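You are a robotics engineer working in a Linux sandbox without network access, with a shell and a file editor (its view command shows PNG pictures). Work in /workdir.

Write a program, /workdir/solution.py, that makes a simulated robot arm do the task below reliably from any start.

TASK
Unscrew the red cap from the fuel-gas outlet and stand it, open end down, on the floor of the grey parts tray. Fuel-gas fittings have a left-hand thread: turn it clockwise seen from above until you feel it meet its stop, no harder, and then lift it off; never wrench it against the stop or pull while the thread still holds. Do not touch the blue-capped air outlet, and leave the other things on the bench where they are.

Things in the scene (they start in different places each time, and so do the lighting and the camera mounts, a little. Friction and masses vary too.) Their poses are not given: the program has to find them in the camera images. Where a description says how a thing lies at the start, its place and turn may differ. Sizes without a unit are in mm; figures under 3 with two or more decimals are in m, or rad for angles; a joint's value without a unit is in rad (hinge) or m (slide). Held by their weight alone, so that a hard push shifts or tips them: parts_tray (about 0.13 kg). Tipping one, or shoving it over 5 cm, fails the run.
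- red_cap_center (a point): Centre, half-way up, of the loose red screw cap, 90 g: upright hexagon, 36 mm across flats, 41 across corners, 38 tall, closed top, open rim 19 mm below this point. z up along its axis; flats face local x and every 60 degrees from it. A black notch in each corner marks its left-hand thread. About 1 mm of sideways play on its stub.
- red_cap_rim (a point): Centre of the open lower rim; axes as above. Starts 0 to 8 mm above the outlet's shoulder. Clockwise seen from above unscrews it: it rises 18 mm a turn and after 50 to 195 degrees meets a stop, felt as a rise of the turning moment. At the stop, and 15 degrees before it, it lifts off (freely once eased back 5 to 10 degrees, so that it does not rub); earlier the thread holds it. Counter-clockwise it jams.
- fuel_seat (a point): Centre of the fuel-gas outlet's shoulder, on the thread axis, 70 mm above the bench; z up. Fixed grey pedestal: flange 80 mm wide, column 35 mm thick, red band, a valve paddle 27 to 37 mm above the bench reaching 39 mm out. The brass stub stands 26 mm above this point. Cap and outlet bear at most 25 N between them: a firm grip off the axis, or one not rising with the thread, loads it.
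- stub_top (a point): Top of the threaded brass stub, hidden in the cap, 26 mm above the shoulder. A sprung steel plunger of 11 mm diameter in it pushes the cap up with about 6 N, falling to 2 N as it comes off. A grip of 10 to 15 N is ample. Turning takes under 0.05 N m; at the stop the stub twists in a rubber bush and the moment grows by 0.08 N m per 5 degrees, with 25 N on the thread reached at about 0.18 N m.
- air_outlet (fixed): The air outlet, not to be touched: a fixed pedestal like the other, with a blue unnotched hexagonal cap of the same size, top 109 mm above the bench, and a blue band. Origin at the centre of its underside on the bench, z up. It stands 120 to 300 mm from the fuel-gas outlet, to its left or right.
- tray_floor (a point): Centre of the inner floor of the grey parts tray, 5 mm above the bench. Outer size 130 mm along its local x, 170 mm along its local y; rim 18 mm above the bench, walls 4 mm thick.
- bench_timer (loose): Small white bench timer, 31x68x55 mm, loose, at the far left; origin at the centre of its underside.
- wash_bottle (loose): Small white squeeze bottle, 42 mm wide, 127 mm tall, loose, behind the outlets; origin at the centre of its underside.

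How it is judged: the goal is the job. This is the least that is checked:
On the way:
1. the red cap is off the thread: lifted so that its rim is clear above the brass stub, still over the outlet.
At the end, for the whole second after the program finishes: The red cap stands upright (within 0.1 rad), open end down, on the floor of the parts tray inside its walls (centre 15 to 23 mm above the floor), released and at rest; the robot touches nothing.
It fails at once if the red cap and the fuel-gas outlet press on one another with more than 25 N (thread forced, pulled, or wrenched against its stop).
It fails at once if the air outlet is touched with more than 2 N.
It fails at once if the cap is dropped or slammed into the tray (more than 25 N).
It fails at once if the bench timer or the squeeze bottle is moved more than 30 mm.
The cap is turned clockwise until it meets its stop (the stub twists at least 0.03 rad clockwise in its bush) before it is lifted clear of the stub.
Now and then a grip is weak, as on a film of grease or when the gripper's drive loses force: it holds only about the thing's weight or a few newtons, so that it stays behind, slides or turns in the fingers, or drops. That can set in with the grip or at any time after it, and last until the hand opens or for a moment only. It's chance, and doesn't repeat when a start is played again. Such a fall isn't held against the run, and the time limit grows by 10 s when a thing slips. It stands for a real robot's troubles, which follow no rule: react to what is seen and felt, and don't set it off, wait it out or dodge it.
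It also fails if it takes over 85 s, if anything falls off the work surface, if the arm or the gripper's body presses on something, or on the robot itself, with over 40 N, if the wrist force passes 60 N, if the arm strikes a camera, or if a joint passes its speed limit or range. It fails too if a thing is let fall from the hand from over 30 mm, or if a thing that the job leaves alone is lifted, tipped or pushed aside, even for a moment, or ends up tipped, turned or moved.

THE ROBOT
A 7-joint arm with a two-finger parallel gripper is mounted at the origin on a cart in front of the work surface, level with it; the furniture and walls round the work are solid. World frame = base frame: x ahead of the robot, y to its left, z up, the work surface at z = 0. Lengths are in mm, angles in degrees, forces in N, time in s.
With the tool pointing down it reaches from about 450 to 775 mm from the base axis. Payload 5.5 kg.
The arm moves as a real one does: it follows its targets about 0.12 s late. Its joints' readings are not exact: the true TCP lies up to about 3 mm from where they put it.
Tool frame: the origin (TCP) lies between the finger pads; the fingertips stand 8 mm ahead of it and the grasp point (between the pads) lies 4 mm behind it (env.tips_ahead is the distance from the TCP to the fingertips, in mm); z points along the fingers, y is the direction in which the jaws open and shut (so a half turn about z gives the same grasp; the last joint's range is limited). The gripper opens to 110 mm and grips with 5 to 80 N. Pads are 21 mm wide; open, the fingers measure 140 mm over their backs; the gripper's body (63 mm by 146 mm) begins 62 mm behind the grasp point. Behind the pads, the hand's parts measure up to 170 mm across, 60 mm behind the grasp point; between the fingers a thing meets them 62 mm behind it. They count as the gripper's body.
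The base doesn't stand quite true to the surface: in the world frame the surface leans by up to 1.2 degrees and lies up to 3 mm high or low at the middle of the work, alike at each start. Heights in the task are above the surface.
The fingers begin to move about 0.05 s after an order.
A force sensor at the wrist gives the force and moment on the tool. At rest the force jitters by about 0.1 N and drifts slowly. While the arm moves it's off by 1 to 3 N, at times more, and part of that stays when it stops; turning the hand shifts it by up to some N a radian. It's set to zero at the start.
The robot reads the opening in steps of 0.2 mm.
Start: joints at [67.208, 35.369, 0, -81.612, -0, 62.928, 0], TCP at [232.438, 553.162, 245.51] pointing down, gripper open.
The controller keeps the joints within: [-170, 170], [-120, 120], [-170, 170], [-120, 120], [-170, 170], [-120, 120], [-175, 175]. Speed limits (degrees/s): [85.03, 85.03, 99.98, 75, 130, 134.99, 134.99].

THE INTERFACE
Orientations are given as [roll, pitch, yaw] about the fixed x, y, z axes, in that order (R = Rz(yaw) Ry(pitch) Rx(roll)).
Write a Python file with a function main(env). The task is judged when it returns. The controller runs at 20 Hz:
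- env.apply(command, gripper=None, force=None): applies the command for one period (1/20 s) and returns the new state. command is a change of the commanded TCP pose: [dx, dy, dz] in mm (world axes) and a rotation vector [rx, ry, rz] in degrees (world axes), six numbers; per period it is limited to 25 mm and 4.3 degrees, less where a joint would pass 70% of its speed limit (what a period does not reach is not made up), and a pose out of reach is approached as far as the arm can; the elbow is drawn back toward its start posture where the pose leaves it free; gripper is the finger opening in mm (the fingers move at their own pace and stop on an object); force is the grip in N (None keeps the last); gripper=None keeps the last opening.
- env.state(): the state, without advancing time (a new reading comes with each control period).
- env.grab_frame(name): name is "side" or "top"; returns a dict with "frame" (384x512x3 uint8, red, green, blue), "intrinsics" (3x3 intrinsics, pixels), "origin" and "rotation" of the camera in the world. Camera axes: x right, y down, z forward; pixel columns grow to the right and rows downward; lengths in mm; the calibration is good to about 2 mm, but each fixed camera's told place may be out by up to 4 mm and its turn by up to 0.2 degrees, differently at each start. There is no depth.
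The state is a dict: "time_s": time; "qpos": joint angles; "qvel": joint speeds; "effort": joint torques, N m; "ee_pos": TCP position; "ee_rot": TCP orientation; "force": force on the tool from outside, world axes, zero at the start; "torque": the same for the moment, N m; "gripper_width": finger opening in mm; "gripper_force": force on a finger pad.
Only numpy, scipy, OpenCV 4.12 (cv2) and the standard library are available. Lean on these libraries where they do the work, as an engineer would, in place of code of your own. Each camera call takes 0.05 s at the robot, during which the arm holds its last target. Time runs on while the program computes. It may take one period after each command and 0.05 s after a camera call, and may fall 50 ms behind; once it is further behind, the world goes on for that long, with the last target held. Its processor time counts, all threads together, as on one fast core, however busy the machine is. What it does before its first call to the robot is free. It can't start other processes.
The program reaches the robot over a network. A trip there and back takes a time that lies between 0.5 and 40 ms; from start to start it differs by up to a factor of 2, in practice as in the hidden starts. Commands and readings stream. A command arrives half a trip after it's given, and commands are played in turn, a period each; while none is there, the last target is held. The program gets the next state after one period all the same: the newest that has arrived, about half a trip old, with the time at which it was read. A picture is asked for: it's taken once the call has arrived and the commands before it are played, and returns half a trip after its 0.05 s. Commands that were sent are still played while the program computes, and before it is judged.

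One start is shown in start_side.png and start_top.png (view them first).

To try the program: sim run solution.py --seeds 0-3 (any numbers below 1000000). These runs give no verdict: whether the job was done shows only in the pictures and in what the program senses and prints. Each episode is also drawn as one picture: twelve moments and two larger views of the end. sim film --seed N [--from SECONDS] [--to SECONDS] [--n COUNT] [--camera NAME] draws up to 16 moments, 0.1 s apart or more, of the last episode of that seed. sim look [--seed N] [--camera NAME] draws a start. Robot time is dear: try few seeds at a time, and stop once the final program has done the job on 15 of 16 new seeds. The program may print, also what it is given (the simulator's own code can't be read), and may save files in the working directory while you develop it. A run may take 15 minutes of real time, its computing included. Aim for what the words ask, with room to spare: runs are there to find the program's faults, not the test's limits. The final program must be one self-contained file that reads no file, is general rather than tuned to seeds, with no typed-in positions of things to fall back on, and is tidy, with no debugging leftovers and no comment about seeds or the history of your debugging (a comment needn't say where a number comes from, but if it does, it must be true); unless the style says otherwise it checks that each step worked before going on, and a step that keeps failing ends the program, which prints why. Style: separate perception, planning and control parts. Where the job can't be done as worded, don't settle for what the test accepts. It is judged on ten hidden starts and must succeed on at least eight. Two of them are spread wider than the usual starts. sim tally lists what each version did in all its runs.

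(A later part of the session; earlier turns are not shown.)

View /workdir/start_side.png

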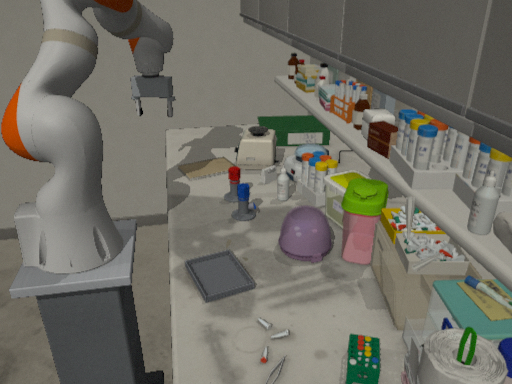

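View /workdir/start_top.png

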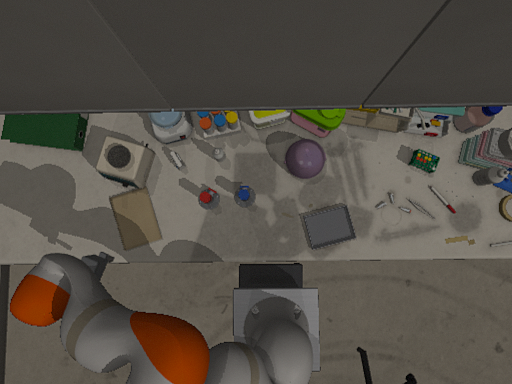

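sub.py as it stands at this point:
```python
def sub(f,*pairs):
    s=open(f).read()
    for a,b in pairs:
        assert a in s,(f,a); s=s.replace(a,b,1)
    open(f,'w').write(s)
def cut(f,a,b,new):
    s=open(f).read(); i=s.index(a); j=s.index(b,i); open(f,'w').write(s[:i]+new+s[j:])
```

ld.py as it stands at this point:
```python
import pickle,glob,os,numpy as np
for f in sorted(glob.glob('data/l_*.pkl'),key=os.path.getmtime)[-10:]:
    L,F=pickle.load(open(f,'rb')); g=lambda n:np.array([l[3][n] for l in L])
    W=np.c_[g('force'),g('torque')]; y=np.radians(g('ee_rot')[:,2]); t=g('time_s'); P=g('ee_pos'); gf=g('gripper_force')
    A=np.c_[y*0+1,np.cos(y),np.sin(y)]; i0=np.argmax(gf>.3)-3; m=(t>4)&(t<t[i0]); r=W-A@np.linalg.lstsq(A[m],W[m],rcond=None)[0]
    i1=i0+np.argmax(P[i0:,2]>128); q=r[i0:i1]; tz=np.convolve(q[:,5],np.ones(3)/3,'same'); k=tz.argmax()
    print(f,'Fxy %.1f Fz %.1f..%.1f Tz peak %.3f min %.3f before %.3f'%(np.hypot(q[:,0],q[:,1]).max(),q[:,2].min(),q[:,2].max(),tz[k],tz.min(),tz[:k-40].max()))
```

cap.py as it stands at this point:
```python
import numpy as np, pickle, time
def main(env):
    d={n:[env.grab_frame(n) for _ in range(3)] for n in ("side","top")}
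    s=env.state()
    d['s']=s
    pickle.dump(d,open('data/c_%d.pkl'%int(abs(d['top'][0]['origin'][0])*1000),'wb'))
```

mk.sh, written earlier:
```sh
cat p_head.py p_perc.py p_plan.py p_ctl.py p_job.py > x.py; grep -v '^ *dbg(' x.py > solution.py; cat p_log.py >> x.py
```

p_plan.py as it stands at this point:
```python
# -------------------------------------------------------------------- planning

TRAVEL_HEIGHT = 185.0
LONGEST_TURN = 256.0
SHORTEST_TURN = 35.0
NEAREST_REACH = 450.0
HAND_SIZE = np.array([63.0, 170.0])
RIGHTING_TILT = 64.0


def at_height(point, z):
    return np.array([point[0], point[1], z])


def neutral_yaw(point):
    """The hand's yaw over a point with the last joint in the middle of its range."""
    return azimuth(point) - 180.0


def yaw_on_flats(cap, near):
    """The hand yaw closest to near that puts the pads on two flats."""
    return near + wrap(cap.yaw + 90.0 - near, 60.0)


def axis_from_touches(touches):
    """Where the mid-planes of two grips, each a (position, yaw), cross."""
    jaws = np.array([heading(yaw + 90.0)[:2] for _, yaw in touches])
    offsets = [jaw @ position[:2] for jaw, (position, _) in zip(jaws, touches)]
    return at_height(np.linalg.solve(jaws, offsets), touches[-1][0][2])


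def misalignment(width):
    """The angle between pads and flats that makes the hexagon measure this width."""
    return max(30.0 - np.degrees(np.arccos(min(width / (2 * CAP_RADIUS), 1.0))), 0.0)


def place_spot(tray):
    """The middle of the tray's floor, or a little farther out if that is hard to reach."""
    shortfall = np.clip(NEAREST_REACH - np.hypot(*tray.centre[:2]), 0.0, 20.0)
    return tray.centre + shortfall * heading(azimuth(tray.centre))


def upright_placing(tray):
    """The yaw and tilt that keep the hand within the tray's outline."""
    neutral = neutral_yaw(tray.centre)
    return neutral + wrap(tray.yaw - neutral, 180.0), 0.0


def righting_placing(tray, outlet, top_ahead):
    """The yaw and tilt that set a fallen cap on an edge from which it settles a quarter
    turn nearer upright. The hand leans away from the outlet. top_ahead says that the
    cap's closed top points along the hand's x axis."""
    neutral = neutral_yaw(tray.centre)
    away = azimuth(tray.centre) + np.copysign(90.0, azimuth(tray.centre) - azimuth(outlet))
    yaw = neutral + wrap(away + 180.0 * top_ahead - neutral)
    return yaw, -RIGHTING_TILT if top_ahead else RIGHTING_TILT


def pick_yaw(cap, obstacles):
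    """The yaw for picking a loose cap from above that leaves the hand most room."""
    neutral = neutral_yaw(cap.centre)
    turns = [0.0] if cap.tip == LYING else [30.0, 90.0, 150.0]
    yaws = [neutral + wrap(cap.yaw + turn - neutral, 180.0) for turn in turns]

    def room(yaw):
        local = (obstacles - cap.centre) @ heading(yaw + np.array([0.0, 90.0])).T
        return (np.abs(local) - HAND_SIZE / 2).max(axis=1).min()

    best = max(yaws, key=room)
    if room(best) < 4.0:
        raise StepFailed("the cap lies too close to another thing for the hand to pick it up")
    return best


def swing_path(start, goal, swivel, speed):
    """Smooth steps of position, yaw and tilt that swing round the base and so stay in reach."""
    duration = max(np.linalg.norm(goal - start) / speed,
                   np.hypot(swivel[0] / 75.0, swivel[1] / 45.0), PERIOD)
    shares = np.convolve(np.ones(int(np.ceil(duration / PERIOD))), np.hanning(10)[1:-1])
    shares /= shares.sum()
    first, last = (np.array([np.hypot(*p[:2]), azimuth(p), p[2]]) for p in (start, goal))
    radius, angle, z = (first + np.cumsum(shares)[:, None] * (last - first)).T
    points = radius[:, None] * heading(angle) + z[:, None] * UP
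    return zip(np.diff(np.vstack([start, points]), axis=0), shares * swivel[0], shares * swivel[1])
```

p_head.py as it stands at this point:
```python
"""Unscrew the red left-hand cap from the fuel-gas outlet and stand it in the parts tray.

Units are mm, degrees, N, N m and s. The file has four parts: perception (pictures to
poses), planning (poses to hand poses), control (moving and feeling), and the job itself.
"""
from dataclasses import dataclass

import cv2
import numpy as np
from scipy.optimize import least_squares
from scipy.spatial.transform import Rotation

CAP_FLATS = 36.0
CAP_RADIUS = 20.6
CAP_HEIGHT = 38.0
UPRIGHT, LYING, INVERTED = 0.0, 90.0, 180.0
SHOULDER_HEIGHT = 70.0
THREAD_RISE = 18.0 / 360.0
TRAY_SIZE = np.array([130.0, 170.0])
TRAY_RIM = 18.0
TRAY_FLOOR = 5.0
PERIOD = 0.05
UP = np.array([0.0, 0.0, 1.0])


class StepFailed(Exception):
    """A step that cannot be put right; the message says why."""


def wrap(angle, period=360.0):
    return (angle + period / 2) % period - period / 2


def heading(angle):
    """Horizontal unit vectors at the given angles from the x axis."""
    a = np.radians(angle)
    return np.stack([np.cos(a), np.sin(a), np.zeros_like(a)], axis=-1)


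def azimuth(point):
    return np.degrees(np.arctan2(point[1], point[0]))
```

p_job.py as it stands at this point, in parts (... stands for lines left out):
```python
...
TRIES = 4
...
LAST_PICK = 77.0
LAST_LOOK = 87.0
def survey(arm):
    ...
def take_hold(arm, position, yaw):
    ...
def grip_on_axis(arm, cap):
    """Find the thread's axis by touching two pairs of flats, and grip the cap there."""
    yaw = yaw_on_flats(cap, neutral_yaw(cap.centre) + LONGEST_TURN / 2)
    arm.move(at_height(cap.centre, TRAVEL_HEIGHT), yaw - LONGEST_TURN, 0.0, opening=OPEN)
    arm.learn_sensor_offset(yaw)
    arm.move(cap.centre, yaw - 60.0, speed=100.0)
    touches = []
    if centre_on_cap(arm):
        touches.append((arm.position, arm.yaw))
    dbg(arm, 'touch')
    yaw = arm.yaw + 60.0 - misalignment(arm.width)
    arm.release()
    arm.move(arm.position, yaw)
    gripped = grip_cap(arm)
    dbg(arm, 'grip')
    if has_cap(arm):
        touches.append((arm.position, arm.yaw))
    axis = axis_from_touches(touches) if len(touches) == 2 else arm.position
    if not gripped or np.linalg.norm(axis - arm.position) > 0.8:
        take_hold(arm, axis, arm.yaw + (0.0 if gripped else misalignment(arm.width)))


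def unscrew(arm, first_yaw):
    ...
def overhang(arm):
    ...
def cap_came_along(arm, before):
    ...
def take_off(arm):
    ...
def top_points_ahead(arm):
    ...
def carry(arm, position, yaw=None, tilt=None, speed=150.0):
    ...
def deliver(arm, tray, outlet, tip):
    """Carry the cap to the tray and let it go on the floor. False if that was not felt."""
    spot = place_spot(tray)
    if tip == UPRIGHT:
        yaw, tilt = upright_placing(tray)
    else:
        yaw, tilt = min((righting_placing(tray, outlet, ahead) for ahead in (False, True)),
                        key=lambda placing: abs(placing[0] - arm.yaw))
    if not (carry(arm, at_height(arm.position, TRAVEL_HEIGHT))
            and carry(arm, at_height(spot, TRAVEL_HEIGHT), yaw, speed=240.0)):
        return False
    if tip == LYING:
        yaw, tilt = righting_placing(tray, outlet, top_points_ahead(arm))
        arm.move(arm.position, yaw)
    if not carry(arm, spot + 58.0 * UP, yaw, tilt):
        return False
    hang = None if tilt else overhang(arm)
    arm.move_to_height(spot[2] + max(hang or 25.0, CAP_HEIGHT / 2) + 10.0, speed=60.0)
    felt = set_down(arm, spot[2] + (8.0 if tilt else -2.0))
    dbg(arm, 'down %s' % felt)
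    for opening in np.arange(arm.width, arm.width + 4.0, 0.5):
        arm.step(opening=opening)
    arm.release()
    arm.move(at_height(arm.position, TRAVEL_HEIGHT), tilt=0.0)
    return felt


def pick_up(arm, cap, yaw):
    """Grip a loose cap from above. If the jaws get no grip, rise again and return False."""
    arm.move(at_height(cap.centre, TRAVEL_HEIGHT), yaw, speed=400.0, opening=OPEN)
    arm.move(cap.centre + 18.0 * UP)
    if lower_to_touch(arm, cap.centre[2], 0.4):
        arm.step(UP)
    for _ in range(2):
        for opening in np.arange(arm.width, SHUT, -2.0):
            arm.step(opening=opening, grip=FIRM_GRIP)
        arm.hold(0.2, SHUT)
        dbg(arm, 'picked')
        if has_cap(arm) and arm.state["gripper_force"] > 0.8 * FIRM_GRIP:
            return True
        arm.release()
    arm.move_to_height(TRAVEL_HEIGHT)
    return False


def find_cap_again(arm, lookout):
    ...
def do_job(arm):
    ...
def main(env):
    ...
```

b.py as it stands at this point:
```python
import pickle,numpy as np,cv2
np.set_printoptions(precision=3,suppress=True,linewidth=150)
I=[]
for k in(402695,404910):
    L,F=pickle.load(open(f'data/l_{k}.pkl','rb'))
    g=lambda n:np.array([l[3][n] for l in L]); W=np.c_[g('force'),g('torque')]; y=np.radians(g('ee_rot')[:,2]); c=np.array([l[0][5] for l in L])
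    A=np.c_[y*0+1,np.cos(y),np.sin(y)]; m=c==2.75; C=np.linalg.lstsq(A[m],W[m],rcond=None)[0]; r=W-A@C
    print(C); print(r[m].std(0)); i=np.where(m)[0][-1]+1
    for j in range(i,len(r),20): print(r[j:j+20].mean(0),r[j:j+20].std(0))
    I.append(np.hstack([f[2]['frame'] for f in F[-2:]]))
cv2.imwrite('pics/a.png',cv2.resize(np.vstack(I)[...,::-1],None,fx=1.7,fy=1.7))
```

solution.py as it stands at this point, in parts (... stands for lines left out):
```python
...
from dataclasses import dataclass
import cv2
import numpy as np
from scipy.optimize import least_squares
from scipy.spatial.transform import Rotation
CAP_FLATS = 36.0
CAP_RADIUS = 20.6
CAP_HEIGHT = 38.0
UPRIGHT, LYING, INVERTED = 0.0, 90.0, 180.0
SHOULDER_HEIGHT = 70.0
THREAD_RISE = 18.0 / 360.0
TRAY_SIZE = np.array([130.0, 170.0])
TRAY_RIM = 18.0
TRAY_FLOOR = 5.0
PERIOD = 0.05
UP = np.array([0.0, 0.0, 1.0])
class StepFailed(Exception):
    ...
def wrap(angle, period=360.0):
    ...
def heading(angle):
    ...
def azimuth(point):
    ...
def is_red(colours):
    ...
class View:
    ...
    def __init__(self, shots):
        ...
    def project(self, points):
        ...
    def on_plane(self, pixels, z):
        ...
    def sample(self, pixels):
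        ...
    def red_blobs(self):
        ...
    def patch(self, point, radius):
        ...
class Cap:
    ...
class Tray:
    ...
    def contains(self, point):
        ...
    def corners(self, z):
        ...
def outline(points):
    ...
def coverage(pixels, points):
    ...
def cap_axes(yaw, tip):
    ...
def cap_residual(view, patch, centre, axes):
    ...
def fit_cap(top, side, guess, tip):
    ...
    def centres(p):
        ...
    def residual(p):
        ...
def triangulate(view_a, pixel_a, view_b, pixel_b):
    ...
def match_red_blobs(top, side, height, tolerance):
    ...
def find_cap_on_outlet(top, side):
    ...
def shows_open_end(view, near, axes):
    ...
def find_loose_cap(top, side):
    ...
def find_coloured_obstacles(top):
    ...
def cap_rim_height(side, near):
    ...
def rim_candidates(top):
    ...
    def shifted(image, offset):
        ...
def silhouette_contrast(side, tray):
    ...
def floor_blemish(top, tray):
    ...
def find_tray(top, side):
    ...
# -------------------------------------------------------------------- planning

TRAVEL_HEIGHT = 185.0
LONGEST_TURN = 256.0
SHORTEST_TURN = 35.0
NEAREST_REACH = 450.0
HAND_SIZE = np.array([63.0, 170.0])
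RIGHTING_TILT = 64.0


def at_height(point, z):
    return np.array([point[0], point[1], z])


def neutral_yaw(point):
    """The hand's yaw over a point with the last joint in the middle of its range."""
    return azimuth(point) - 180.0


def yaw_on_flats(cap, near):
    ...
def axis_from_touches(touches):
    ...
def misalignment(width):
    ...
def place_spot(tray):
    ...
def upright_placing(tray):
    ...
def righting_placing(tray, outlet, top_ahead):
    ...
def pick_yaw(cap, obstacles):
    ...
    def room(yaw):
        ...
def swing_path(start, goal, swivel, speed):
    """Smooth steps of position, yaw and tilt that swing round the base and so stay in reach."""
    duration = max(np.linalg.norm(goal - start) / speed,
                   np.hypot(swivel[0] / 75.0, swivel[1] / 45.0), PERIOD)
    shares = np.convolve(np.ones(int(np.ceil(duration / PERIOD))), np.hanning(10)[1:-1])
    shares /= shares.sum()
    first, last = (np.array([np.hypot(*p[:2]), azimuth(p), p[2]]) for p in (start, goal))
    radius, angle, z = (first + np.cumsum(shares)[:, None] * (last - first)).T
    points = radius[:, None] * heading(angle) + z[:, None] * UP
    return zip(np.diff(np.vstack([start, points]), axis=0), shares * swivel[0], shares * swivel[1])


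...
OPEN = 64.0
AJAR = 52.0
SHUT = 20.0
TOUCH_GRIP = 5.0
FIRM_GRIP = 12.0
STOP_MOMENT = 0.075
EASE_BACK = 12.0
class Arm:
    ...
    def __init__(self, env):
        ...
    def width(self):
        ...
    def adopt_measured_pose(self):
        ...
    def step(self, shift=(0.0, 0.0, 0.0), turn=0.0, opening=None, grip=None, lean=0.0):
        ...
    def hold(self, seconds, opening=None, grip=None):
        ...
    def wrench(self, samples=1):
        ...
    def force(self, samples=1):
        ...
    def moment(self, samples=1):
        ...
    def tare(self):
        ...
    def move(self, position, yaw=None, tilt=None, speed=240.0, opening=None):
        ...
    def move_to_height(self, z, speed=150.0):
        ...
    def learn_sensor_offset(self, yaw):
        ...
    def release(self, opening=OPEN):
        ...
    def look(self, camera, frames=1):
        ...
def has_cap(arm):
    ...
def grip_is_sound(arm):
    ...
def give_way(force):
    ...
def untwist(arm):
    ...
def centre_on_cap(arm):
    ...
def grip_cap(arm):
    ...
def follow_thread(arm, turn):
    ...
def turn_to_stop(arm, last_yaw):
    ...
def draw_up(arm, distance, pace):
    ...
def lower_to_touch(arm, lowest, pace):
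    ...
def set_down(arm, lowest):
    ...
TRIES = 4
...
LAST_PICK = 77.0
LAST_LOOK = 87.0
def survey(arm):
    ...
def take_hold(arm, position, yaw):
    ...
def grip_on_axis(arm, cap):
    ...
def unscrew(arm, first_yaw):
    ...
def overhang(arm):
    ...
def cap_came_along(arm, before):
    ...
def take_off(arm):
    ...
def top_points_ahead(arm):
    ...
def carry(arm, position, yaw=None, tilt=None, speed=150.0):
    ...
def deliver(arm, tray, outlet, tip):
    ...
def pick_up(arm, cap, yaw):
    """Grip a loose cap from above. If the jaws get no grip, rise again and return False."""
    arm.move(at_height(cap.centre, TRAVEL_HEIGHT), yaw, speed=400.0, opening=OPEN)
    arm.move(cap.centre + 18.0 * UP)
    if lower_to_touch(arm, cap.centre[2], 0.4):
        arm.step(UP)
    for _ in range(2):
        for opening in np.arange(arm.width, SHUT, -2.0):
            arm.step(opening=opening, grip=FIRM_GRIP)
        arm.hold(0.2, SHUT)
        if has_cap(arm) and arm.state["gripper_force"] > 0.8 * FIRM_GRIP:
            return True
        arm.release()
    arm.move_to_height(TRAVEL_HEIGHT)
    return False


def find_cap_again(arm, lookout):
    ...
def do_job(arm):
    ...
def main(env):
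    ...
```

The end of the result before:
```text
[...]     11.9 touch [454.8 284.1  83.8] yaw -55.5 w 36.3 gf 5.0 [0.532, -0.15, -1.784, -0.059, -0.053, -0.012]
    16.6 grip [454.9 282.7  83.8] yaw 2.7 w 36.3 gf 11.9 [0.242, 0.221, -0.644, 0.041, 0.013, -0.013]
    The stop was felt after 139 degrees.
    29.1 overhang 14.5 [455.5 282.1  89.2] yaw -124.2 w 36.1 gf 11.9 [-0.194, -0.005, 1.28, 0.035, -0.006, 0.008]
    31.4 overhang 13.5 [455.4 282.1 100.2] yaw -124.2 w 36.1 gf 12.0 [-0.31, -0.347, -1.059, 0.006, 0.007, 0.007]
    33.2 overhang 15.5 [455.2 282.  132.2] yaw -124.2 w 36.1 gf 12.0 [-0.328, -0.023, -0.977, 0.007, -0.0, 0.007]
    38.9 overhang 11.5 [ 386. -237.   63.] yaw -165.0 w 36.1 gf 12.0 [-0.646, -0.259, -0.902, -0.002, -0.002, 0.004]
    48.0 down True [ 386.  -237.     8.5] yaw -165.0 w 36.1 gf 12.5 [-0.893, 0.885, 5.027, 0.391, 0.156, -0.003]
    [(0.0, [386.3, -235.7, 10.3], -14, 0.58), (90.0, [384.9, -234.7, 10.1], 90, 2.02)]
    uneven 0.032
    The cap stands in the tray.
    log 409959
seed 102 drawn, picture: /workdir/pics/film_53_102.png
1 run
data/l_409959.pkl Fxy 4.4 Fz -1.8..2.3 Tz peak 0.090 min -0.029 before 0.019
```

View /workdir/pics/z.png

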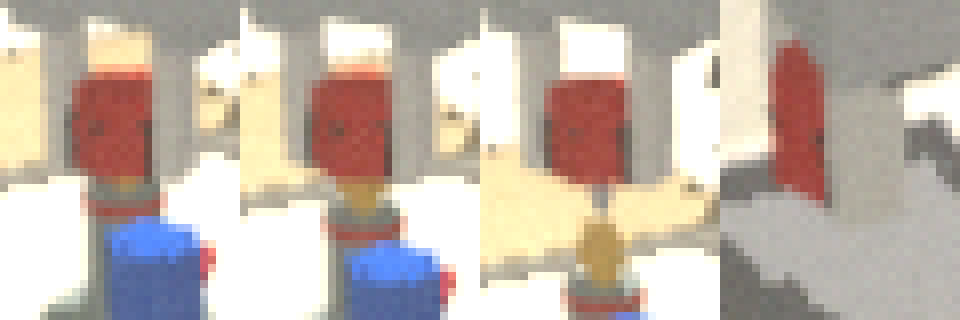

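```bash
cd /workdir; python3 - <<'E'
from sub import *
sub('p_plan.py',('def yaw_on_flats','''def grip_point(cap, rim_height):
    """Where the TCP goes, given the height at which the cap is expected to rest. The
    cameras tell heights poorly, so they count for little. The fingertips stay well above
    a standing cap's lower end, and reach below a lying cap's corners."""
    expected = rim_height + CAP_HEIGHT / 2
    middle = expected + 0.3 * (cap.centre[2] - expected)
    return at_height(cap.centre, middle + (-3.0 if cap.tip == LYING else 3.0))


def yaw_on_flats'''))
sub('p_head.py',('SHOULDER_HEIGHT = 70.0','SHOULDER_HEIGHT = 70.0\nSCREWED_ON_RIM = SHOULDER_HEIGHT + 4.0'))
sub('p_job.py',('arm.move(cap.centre, yaw - 60.0','arm.move(grip_point(cap, SCREWED_ON_RIM), yaw - 60.0'),
('''    arm.move(at_height(cap.centre, TRAVEL_HEIGHT), yaw, speed=400.0, opening=OPEN)
    arm.move(cap.centre + 18.0 * UP)
    if lower_to_touch(arm, cap.centre[2], 0.4):''','''    target = grip_point(cap, 0.0)
    arm.move(at_height(target, TRAVEL_HEIGHT), yaw, speed=400.0, opening=OPEN)
    arm.move(at_height(target, TRAY_RIM + 16.0))
    if lower_to_touch(arm, target[2], 0.4):'''),
('max(hang or 25.0, CAP_HEIGHT / 2) + 10.0','max(hang or 25.0, CAP_HEIGHT / 2) + 12.0'))
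E
sh mk.sh; for s in 102 107 2; do sim run x.py --seeds $s | cut -c1-150 | grep -v -e overhang -e drawn -e '1 run' -e '\[(0'; done; python3 ld.py | tail -3
cat x.py p_fault.py > y.py; printf "LOOSE=37.5;NLOOSE=8\ndef FAULT(s,n): return 'deliver' in n and s['ee_pos'][1]<-40\n" >> y.py; sim run y.py --seeds 13 | cut -c1-150| grep -v overhang
```

```text
seed 102: ran (54.73 s, 0.86 s of it while the program computed)
  peaks (forces smoothed over 0.04 s; joint_speed as a share of its limit): {'wrist_N': 4.75, 'joint_speed': 0.55}
  printed:
    0.0 [456.4 285.2  83.8] 34.5 tray [ 386. -237.    5.] [232.4 553.2 245.5] yaw -112.8 w 110.6 gf 0.0 [0.041, -0.011, 0.256, -0.001, -0.001, 0.006]
    11.8 touch [454.9 284.2  93.3] yaw -55.5 w 36.3 gf 5.0 [0.604, -0.377, -0.858, -0.097, -0.066, -0.012]
    16.7 grip [454.9 282.7  93.2] yaw 2.7 w 36.1 gf 11.9 [-0.091, 0.157, 0.79, 0.037, 0.054, -0.009]
    The stop was felt after 139 degrees.
    47.1 down True [ 386.  -237.    16.1] yaw -165.0 w 36.1 gf 12.0 [-0.625, -0.456, 0.036, -0.032, 0.016, 0.01]
    uneven 0.022
    The cap stands in the tray.
    log 409959
seed 107: ran (57.1 s, 0.84 s of it while the program computed)
  peaks (forces smoothed over 0.04 s; joint_speed as a share of its limit): {'wrist_N': 7.99, 'joint_speed': 0.55}
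  printed:
    0.0 [515.7 169.5  86.4] 23.8 tray [ 350. -261.    5.] [232.4 553.2 245.5] yaw -112.8 w 110.6 gf 0.0 [0.145, 0.034, -0.175, -0.004, 0.011, 0.002]
    12.8 touch [520.  171.4  94. ] yaw -66.2 w 36.1 gf 5.0 [-0.898, 0.95, 0.786, 0.248, 0.131, 0.017]
    17.4 grip [520.2 172.5  94. ] yaw -7.3 w 36.1 gf 12.0 [0.186, -0.374, -1.216, -0.038, -0.024, 0.016]
    The stop was felt after 220 degrees.
    49.5 down True [ 360.7 -269.    23.3] yaw -186.0 w 36.1 gf 12.0 [-0.973, 0.695, 5.487, 0.229, 0.195, 0.003]
    uneven 0.023
    The cap stands in the tray.
    log 381594
seed 2: ran (47.65 s, 0.95 s of it while the program computed)
  peaks (forces smoothed over 0.04 s; joint_speed as a share of its limit): {'wrist_N': 6.27, 'joint_speed': 0.54}
  printed:
    0.0 [508.6 328.9 101.2] 31.1 tray [ 404. -276.    5.] [232.4 553.2 245.5] yaw -112.8 w 110.6 gf 0.0 [-0.044, 0.008, 0.017, 0.004, -0.005, -0.003]
    11.5 touch [509.2 329.3  98.5] yaw -58.9 w 36.1 gf 5.0 [-0.199, -0.564, 0.405, -0.084, 0.003, -0.017]
    16.0 grip [509.3 329.6  98.5] yaw 0.0 w 36.1 gf 11.9 [0.329, -0.105, -0.166, -0.056, -0.061, -0.01]
    The stop was felt after 91 degrees.
    39.9 down True [ 404. -276.   19.] yaw -165.0 w 36.1 gf 12.0 [-0.248, 0.734, 3.874, 0.175, 0.191, 0.01]
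    uneven 0.021
    The cap stands in the tray.
    log 389744
data/l_409959.pkl Fxy 4.0 Fz -1.7..2.0 Tz peak 0.095 min -0.029 before 0.018
data/l_381594.pkl Fxy 7.0 Fz -3.7..3.1 Tz peak 0.087 min -0.022 before 0.051
data/l_389744.pkl Fxy 4.0 Fz -2.7..2.6 Tz peak 0.093 min -0.020 before 0.017
seed 13: ran (38.46 s, 0.77 s of it while the program computed)
  peaks (forces smoothed over 0.04 s; joint_speed as a share of its limit): {'wrist_N': 4.5, 'joint_speed': 0.51}
  printed:
    0.0 [460.3 148.3  97.4] 23.2 tray [ 452. -234.    5.] [232.4 553.2 245.5] yaw -112.8 w 110.6 gf 0.0 [0.19, 0.133, 0.043, 0.004, -0.002, 0.003]
    11.7 touch [461.1 148.6  97.3] yaw -66.7 w 36.1 gf 5.0 [-0.322, -0.246, -0.291, -0.061, 0.03, -0.007]
    16.0 grip [461.1 148.6  97.3] yaw -7.8 w 36.1 gf 12.0 [-0.038, -0.196, 0.228, -0.015, 0.019, -0.005]
    The stop was felt after 72 degrees.
    FAULT 28.1667
    The cap slipped out of the hand.
    [(0.0, [363.7, -4.9, 18.0], 18, 2.82), (90.0, [364.0, -5.0, 18.3], 126, 0.91)]
    The cap does not stand in the tray; picking it up again.
    Stopped: the hand cannot reach [364.  -5. 185.].
    log 404325
seed 13 drawn, picture: /workdir/pics/film_57_13.png
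1 run
```

```bash
cd /workdir; md5sum solution.py; sim run solution.py --seeds 200-207 | cut -c1-170 | grep -v drawn| head -70
```

```text
b71967937fcad65e8f7e6a6041eff23b  solution.py
seed 200: ran (55.85 s, 0.88 s of it while the program computed)
  peaks (forces smoothed over 0.04 s; joint_speed as a share of its limit): {'wrist_N': 6.51, 'joint_speed': 0.55}
  printed:
    The stop was felt after 146 degrees.
    The cap stands in the tray.
seed 201: ran (46.43 s, 0.7 s of it while the program computed)
  peaks (forces smoothed over 0.04 s; joint_speed as a share of its limit): {'wrist_N': 7.54, 'joint_speed': 0.52}
  printed:
    The stop was felt after 61 degrees.
    The cap stands in the tray.
seed 202: ran (51.68 s, 0.57 s of it while the program computed)
  peaks (forces smoothed over 0.04 s; joint_speed as a share of its limit): {'wrist_N': 9.05, 'joint_speed': 0.54}
  printed:
    The stop was felt after 101 degrees.
    The cap stands in the tray.
seed 203: stopped at 34.52 s: the arm or the gripper's body pressed on something with over 40 N (arm wrist2 on wall_cab2_c5) (34.52 s, 0.28 s of it while the program comp
  peaks (forces smoothed over 0.04 s; joint_speed as a share of its limit): {'wrist_N': 6.17, 'joint_speed': 0.52}
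  printed:
    The stop was felt after 131 degrees.
seed 204: ran (49.03 s, 0.81 s of it while the program computed)
  peaks (forces smoothed over 0.04 s; joint_speed as a share of its limit): {'wrist_N': 7.95, 'joint_speed': 0.53}
  printed:
    The stop was felt after 66 degrees.
    The cap stands in the tray.
seed 205: ran (50.92 s, 0.72 s of it while the program computed)
  peaks (forces smoothed over 0.04 s; joint_speed as a share of its limit): {'wrist_N': 8.13, 'joint_speed': 0.54}
  printed:
    The stop was felt after 93 degrees.
    The cap stands in the tray.
seed 206: ran (54.26 s, 0.71 s of it while the program computed)
  peaks (forces smoothed over 0.04 s; joint_speed as a share of its limit): {'wrist_N': 6.13, 'joint_speed': 0.55}
  printed:
    The stop was felt after 152 degrees.
    The cap stands in the tray.
seed 207: ran (48.61 s, 0.67 s of it while the program computed)
  peaks (forces smoothed over 0.04 s; joint_speed as a share of its limit): {'wrist_N': 7.41, 'joint_speed': 0.53}
  printed:
    The stop was felt after 113 degrees.
    The cap stands in the tray.
8 run
```

```bash
cd /workdir; cp $(ls -t pics/film_*_203.png | head -1) pics/f.png; mkdir -p old; mv data/c_*.pkl old/; sim run cap.py --seeds 203 | head -1; mv data/c_*.pkl s203.pkl; mv old/* data/
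cat > w.py <<'E'
exec(open('p_head.py').read()+open('p_perc.py').read())
import pickle
d=pickle.load(open('s203.pkl','rb')); top,side=View(d['top']),View(d['side'])
print(find_cap_on_outlet(top,side),find_tray(top,side),top.origin,side.origin)
cv2.imwrite('pics/a.png',cv2.resize(cv2.convertScaleAbs(np.hstack([top.image,side.image])[...,::-1],alpha=1.4),None,fx=2,fy=2))
E
python3 w.py
```

View /workdir/pics/f.png

View /workdir/pics/a.png

```text
seed 203: ran (1.7 s)
Cap(centre=array([615.1163854 , 255.70672374,  91.52720476]), yaw=np.float64(81.95773767748132), tip=0.0, misfit=np.float64(1.185596752213839)) Tray(centre=array([ 590., -300.,    5.]), yaw=np.float64(0.0)) [ 375.57884944   46.02572382 1400.30394369] [  324.13132311 -1161.1050539    676.71458329]
```

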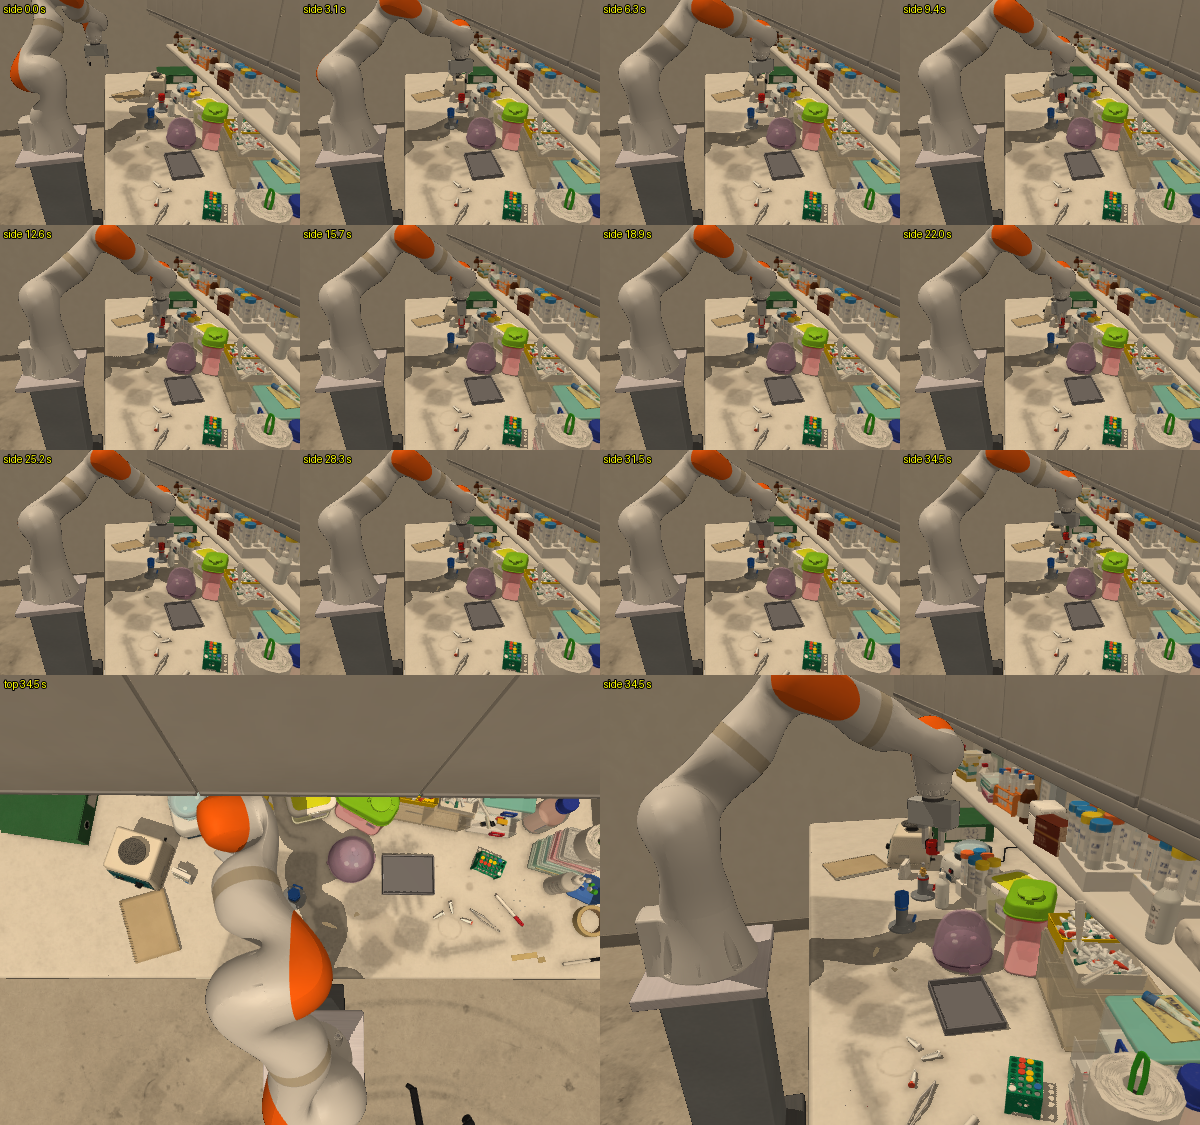

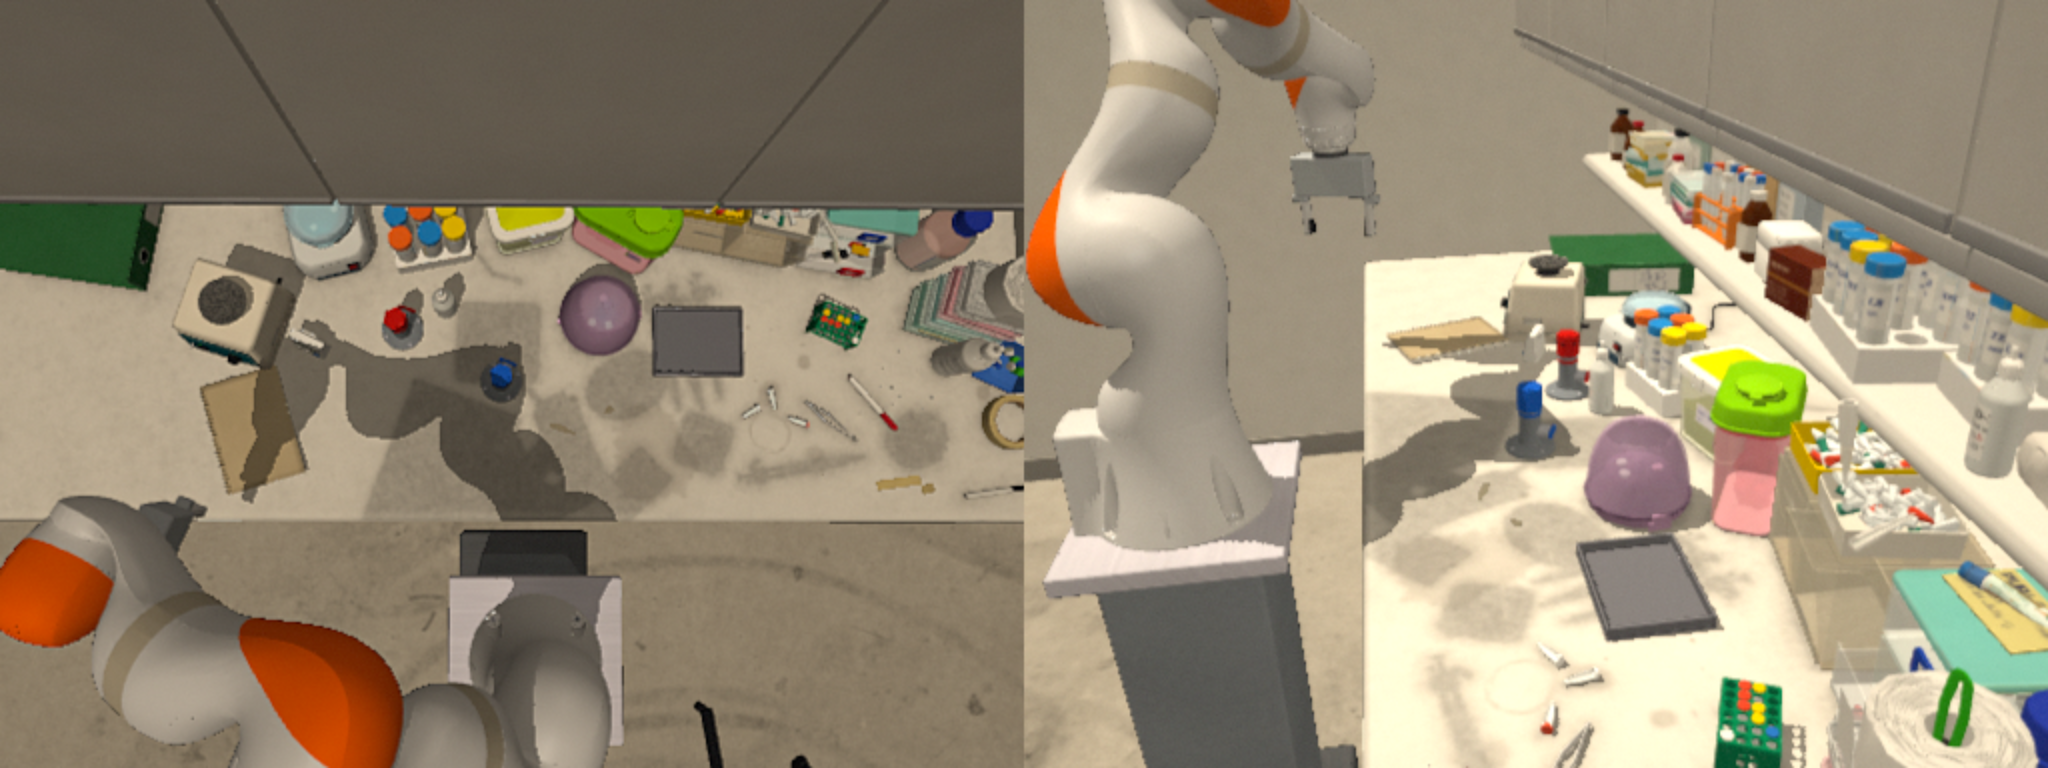

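```bash
cd /workdir; cat >> w.py <<'E'
def plane(v,a,b):
    n=np.cross(v.on_plane(a,0)-v.origin,v.on_plane(b,0)-v.origin); return n/np.linalg.norm(n),v.origin
for sa,sb in(((246,20),(511,143)),((246,16),(511,126))):
  n1,o1=plane(top,(5,100),(505,103)); n2,o2=plane(side,sa,sb)
  for y in(-300,300): print(np.linalg.solve([n1,n2,[0,1,0]],[n1@o1,n2@o2,y]))
print('dome top',triangulate(top,(300,158),side,(307,212))[0])
print('rack cap',triangulate(top,(227,117),side,(335,165))[0],triangulate(top,(200,119),side,(311,158))[0])
print('green lid',triangulate(top,(325,128),side,(348,205))[0])
print('centrifuge',triangulate(top,(111,150),side,(262,131))[0])
E
python3 w.py; sim film --seed 203 --from 33.4 --to 34.5 --n 4 --camera top
```

```text
Cap(centre=array([615.1163854 , 255.70672374,  91.52720476]), yaw=np.float64(81.95773767748132), tip=0.0, misfit=np.float64(1.185596752213839)) Tray(centre=array([ 590., -300.,    5.]), yaw=np.float64(0.0)) [ 375.57884944   46.02572382 1400.30394369] [  324.13132311 -1161.1050539    676.71458329]
[ 678.7927868  -300.          518.15317131]
[678.09376365 300.         523.93750045]
[ 671.66697442 -300.          538.83364232]
[670.89166317 300.         544.83937411]
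dome top [ 628.61398104 -109.45170699  111.02964935]
rack cap [781.50480856 144.02315641 135.91105124] [752.38582838 243.68246014 132.58662145]
green lid [ 718.23337621 -188.75116113  161.77786474]
centrifuge [636.75073101 543.8378186  150.43401379]
picture: /workdir/pics/part_1_203.png
```

```bash
cd /workdir; python3 - <<'E'
from sub import *
import re
sub('p_plan.py',('RIGHTING_TILT = 64.0\n','''RIGHTING_TILT = 64.0
# Workspace limit: x and z of the wall cabinet's lower front edge, measured in the pictures.
CABINET_EDGE = (675.0, 520.0)
WRIST_ABOVE_TCP = 275.0
WRIST_CLEARANCE = 90.0
SWING_LIMIT_X = 560.0
'''),
('def neutral_yaw','''def headroom(x):
    """The highest the TCP may be at this x with the wrist clear of the wall cabinet."""
    gap = np.clip(CABINET_EDGE[0] - x, 0.0, WRIST_CLEARANCE)
    highest = CABINET_EDGE[1] - WRIST_ABOVE_TCP - np.sqrt(WRIST_CLEARANCE ** 2 - gap ** 2)
    return np.where(gap < WRIST_CLEARANCE, highest, np.inf)


def above(point):
    """The point over this one at which the hand travels."""
    return at_height(point, min(TRAVEL_HEIGHT, headroom(point[0])))


def neutral_yaw'''),
('''swing round the base and so stay in reach."""''','''swing round the base, so staying in
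    reach, without bulging toward the wall cabinet."""'''),
('''    return zip(np.diff''','''    points[:, 0] = np.minimum(points[:, 0], max(start[0], goal[0], SWING_LIMIT_X))
    points[:, 2] = np.minimum(points[:, 2], headroom(points[:, 0]))
    return zip(np.diff'''))
s=open('p_job.py').read()
s=re.sub(r'at_height\(([\w.]+), TRAVEL_HEIGHT\)',r'above(\1)',s).replace('arm.move_to_height(TRAVEL_HEIGHT)','arm.move(above(arm.position))')
assert 'TRAVEL' not in s
open('p_job.py','w').write(s)
E
sh mk.sh; md5sum solution.py; sim run solution.py --seeds 203 | cut -c1-200 | head -30
```

```text
a4f9cdcf790ee14c7a7babcc158170cc  solution.py
seed 203: ran (53.49 s, 0.8 s of it while the program computed)
  peaks (forces smoothed over 0.04 s; joint_speed as a share of its limit): {'wrist_N': 6.11, 'joint_speed': 0.52}
  printed:
    The stop was felt after 131 degrees.
    The cap stands in the tray.
seed 203 drawn, picture: /workdir/pics/film_67_203.png
1 run
```

```bash
cd /workdir; sim run solution.py --seeds 300-307 | cut -c1-200 | grep -v -e drawn -e printed | head -60
```

```text
seed 300: ran (52.3 s, 0.76 s of it while the program computed)
  peaks (forces smoothed over 0.04 s; joint_speed as a share of its limit): {'wrist_N': 5.22, 'joint_speed': 0.54}
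    The stop was felt after 154 degrees.
    The cap stands in the tray.
seed 301: ran (60.7 s, 0.82 s of it while the program computed)
  peaks (forces smoothed over 0.04 s; joint_speed as a share of its limit): {'wrist_N': 6.88, 'joint_speed': 0.54}
    The stop was felt after 162 degrees.
    The cap stands in the tray.
seed 302: ran (52.99 s, 0.8 s of it while the program computed)
  peaks (forces smoothed over 0.04 s; joint_speed as a share of its limit): {'wrist_N': 7.91, 'joint_speed': 0.54}
    The stop was felt after 151 degrees.
    The cap stands in the tray.
seed 303: ran (49.56 s, 0.87 s of it while the program computed)
  peaks (forces smoothed over 0.04 s; joint_speed as a share of its limit): {'wrist_N': 6.71, 'joint_speed': 0.51}
    The stop was felt after 157 degrees.
    The cap stands in the tray.
seed 304: ran (48.03 s, 0.57 s of it while the program computed)
  peaks (forces smoothed over 0.04 s; joint_speed as a share of its limit): {'wrist_N': 9.88, 'joint_speed': 0.52}
    The stop was felt after 78 degrees.
    The cap stands in the tray.
seed 305: ran (46.71 s, 0.71 s of it while the program computed)
  peaks (forces smoothed over 0.04 s; joint_speed as a share of its limit): {'wrist_N': 6.61, 'joint_speed': 0.54}
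    The stop was felt after 70 degrees.
    The cap stands in the tray.
seed 306: ran (46.29 s, 0.7 s of it while the program computed)
  peaks (forces smoothed over 0.04 s; joint_speed as a share of its limit): {'wrist_N': 8.96, 'joint_speed': 0.54}
    The stop was felt after 88 degrees.
    The cap stands in the tray.
seed 307: ran (50.91 s, 0.68 s of it while the program computed)
  peaks (forces smoothed over 0.04 s; joint_speed as a share of its limit): {'wrist_N': 11.66, 'joint_speed': 0.53}
    The stop was felt after 105 degrees.
    The cap stands in the tray.
8 run
```

```bash
cd /workdir; sim run solution.py --seeds 308-315 | cut -c1-200 | grep -v -e drawn -e printed | head -60
python3 - <<'E'
import cv2,glob,numpy as np
I=[]
for s in range(300,316):
    im=cv2.imread(glob.glob(f'pics/film_*_{s}.png')[0])[840:1090,770:1050].copy(); cv2.putText(im,str(s),(3,15),0,.5,(0,0,0)); I.append(cv2.resize(im,None,fx=1.6,fy=1.6))
cv2.imwrite('pics/ends.png',np.vstack([np.hstack(I[i:i+4]) for i in range(0,16,4)]))
E
sim tally | tail -8; md5sum solution.py; awk 'length>100' solution.py; grep -n -i -e dbg -e seed -e 'open(' solution.py
```

View /workdir/pics/ends.png

```text
seed 308: ran (51.31 s, 0.84 s of it while the program computed)
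  peaks (forces smoothed over 0.04 s; joint_speed as a share of its limit): {'wrist_N': 5.71, 'joint_speed': 0.54}
    The stop was felt after 154 degrees.
    The cap stands in the tray.
seed 309: ran (54.38 s, 0.78 s of it while the program computed)
  peaks (forces smoothed over 0.04 s; joint_speed as a share of its limit): {'wrist_N': 6.14, 'joint_speed': 0.54}
    The stop was felt after 159 degrees.
    The cap stands in the tray.
seed 310: ran (47.6 s, 0.7 s of it while the program computed)
  peaks (forces smoothed over 0.04 s; joint_speed as a share of its limit): {'wrist_N': 7.73, 'joint_speed': 0.53}
    The stop was felt after 111 degrees.
    The cap stands in the tray.
seed 311: ran (46.98 s, 0.72 s of it while the program computed)
  peaks (forces smoothed over 0.04 s; joint_speed as a share of its limit): {'wrist_N': 5.25, 'joint_speed': 0.54}
    The stop was felt after 73 degrees.
    The cap stands in the tray.
seed 312: ran (52.44 s, 0.88 s of it while the program computed)
  peaks (forces smoothed over 0.04 s; joint_speed as a share of its limit): {'wrist_N': 4.74, 'joint_speed': 0.54}
    The stop was felt after 98 degrees.
    The cap stands in the tray.
seed 313: ran (51.88 s, 0.71 s of it while the program computed)
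  peaks (forces smoothed over 0.04 s; joint_speed as a share of its limit): {'wrist_N': 7.65, 'joint_speed': 0.52}
    The stop was felt after 108 degrees.
    The cap stands in the tray.
seed 314: ran (50.68 s, 0.59 s of it while the program computed)
  peaks (forces smoothed over 0.04 s; joint_speed as a share of its limit): {'wrist_N': 9.79, 'joint_speed': 0.53}
    The stop was felt after 135 degrees.
    The cap stands in the tray.
seed 315: ran (52.53 s, 0.64 s of it while the program computed)
  peaks (forces smoothed over 0.04 s; joint_speed as a share of its limit): {'wrist_N': 5.37, 'joint_speed': 0.52}
    The stop was felt after 146 degrees.
    The cap stands in the tray.
8 run
version 12, x.py: 5 runs, on seeds 4-8; peak wrist force 14 N, highest fall 0 mm, largest shift of a thing to be left alone 0 mm
version 13, solution.py: 8 runs, on seeds 100-107; peak wrist force 13 N, highest fall 0 mm, largest shift of a thing to be left alone 0 mm
version 14, x.py: 1 runs, on seeds 107; peak wrist force 9 N, highest fall 0 mm, largest shift of a thing to be left alone 0 mm
version 15, x.py: 1 runs, on seeds 102; peak wrist force 23 N, highest fall 0 mm, largest shift of a thing to be left alone 0 mm
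version 16, x.py: 3 runs, on seeds 2,102,107; peak wrist force 8 N, highest fall 0 mm, largest shift of a thing to be left alone 0 mm
version 17, y.py: 1 runs, on seeds 13; peak wrist force 4 N, highest fall 137 mm, largest shift of a thing to be left alone 0 mm
version 18, solution.py: 8 runs, on seeds 200-207; peak wrist force 9 N, highest fall 0 mm, largest shift of a thing to be left alone 0 mm
version 19, solution.py as it stands: 17 runs, on seeds 203,300-315; peak wrist force 12 N, highest fall 0 mm, largest shift of a thing to be left alone 0 mm
a4f9cdcf790ee14c7a7babcc158170cc  solution.py
```

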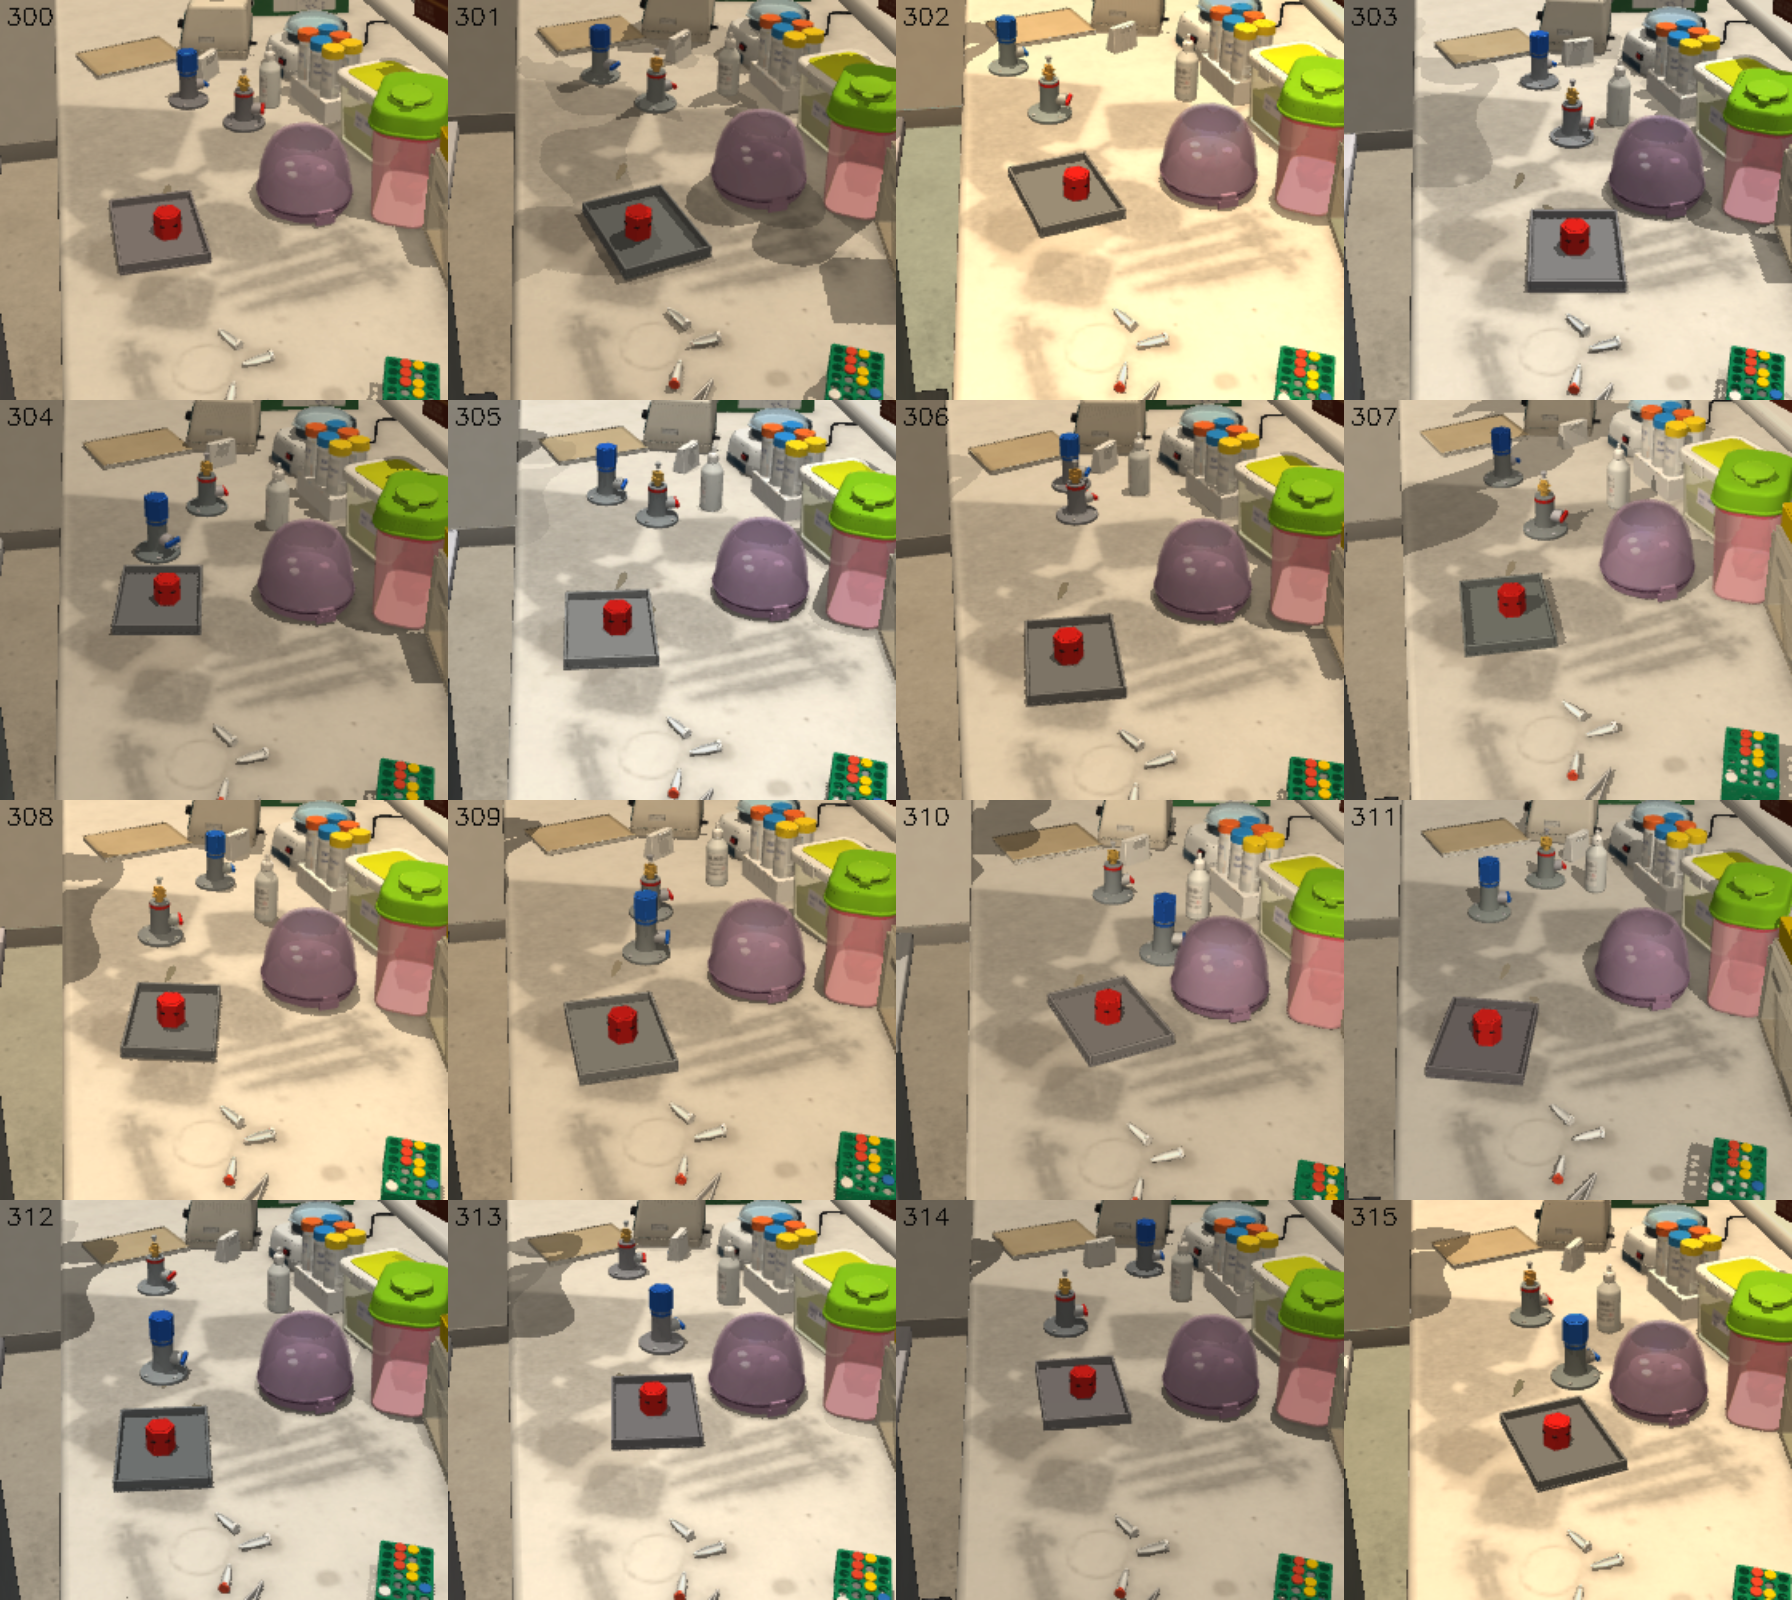

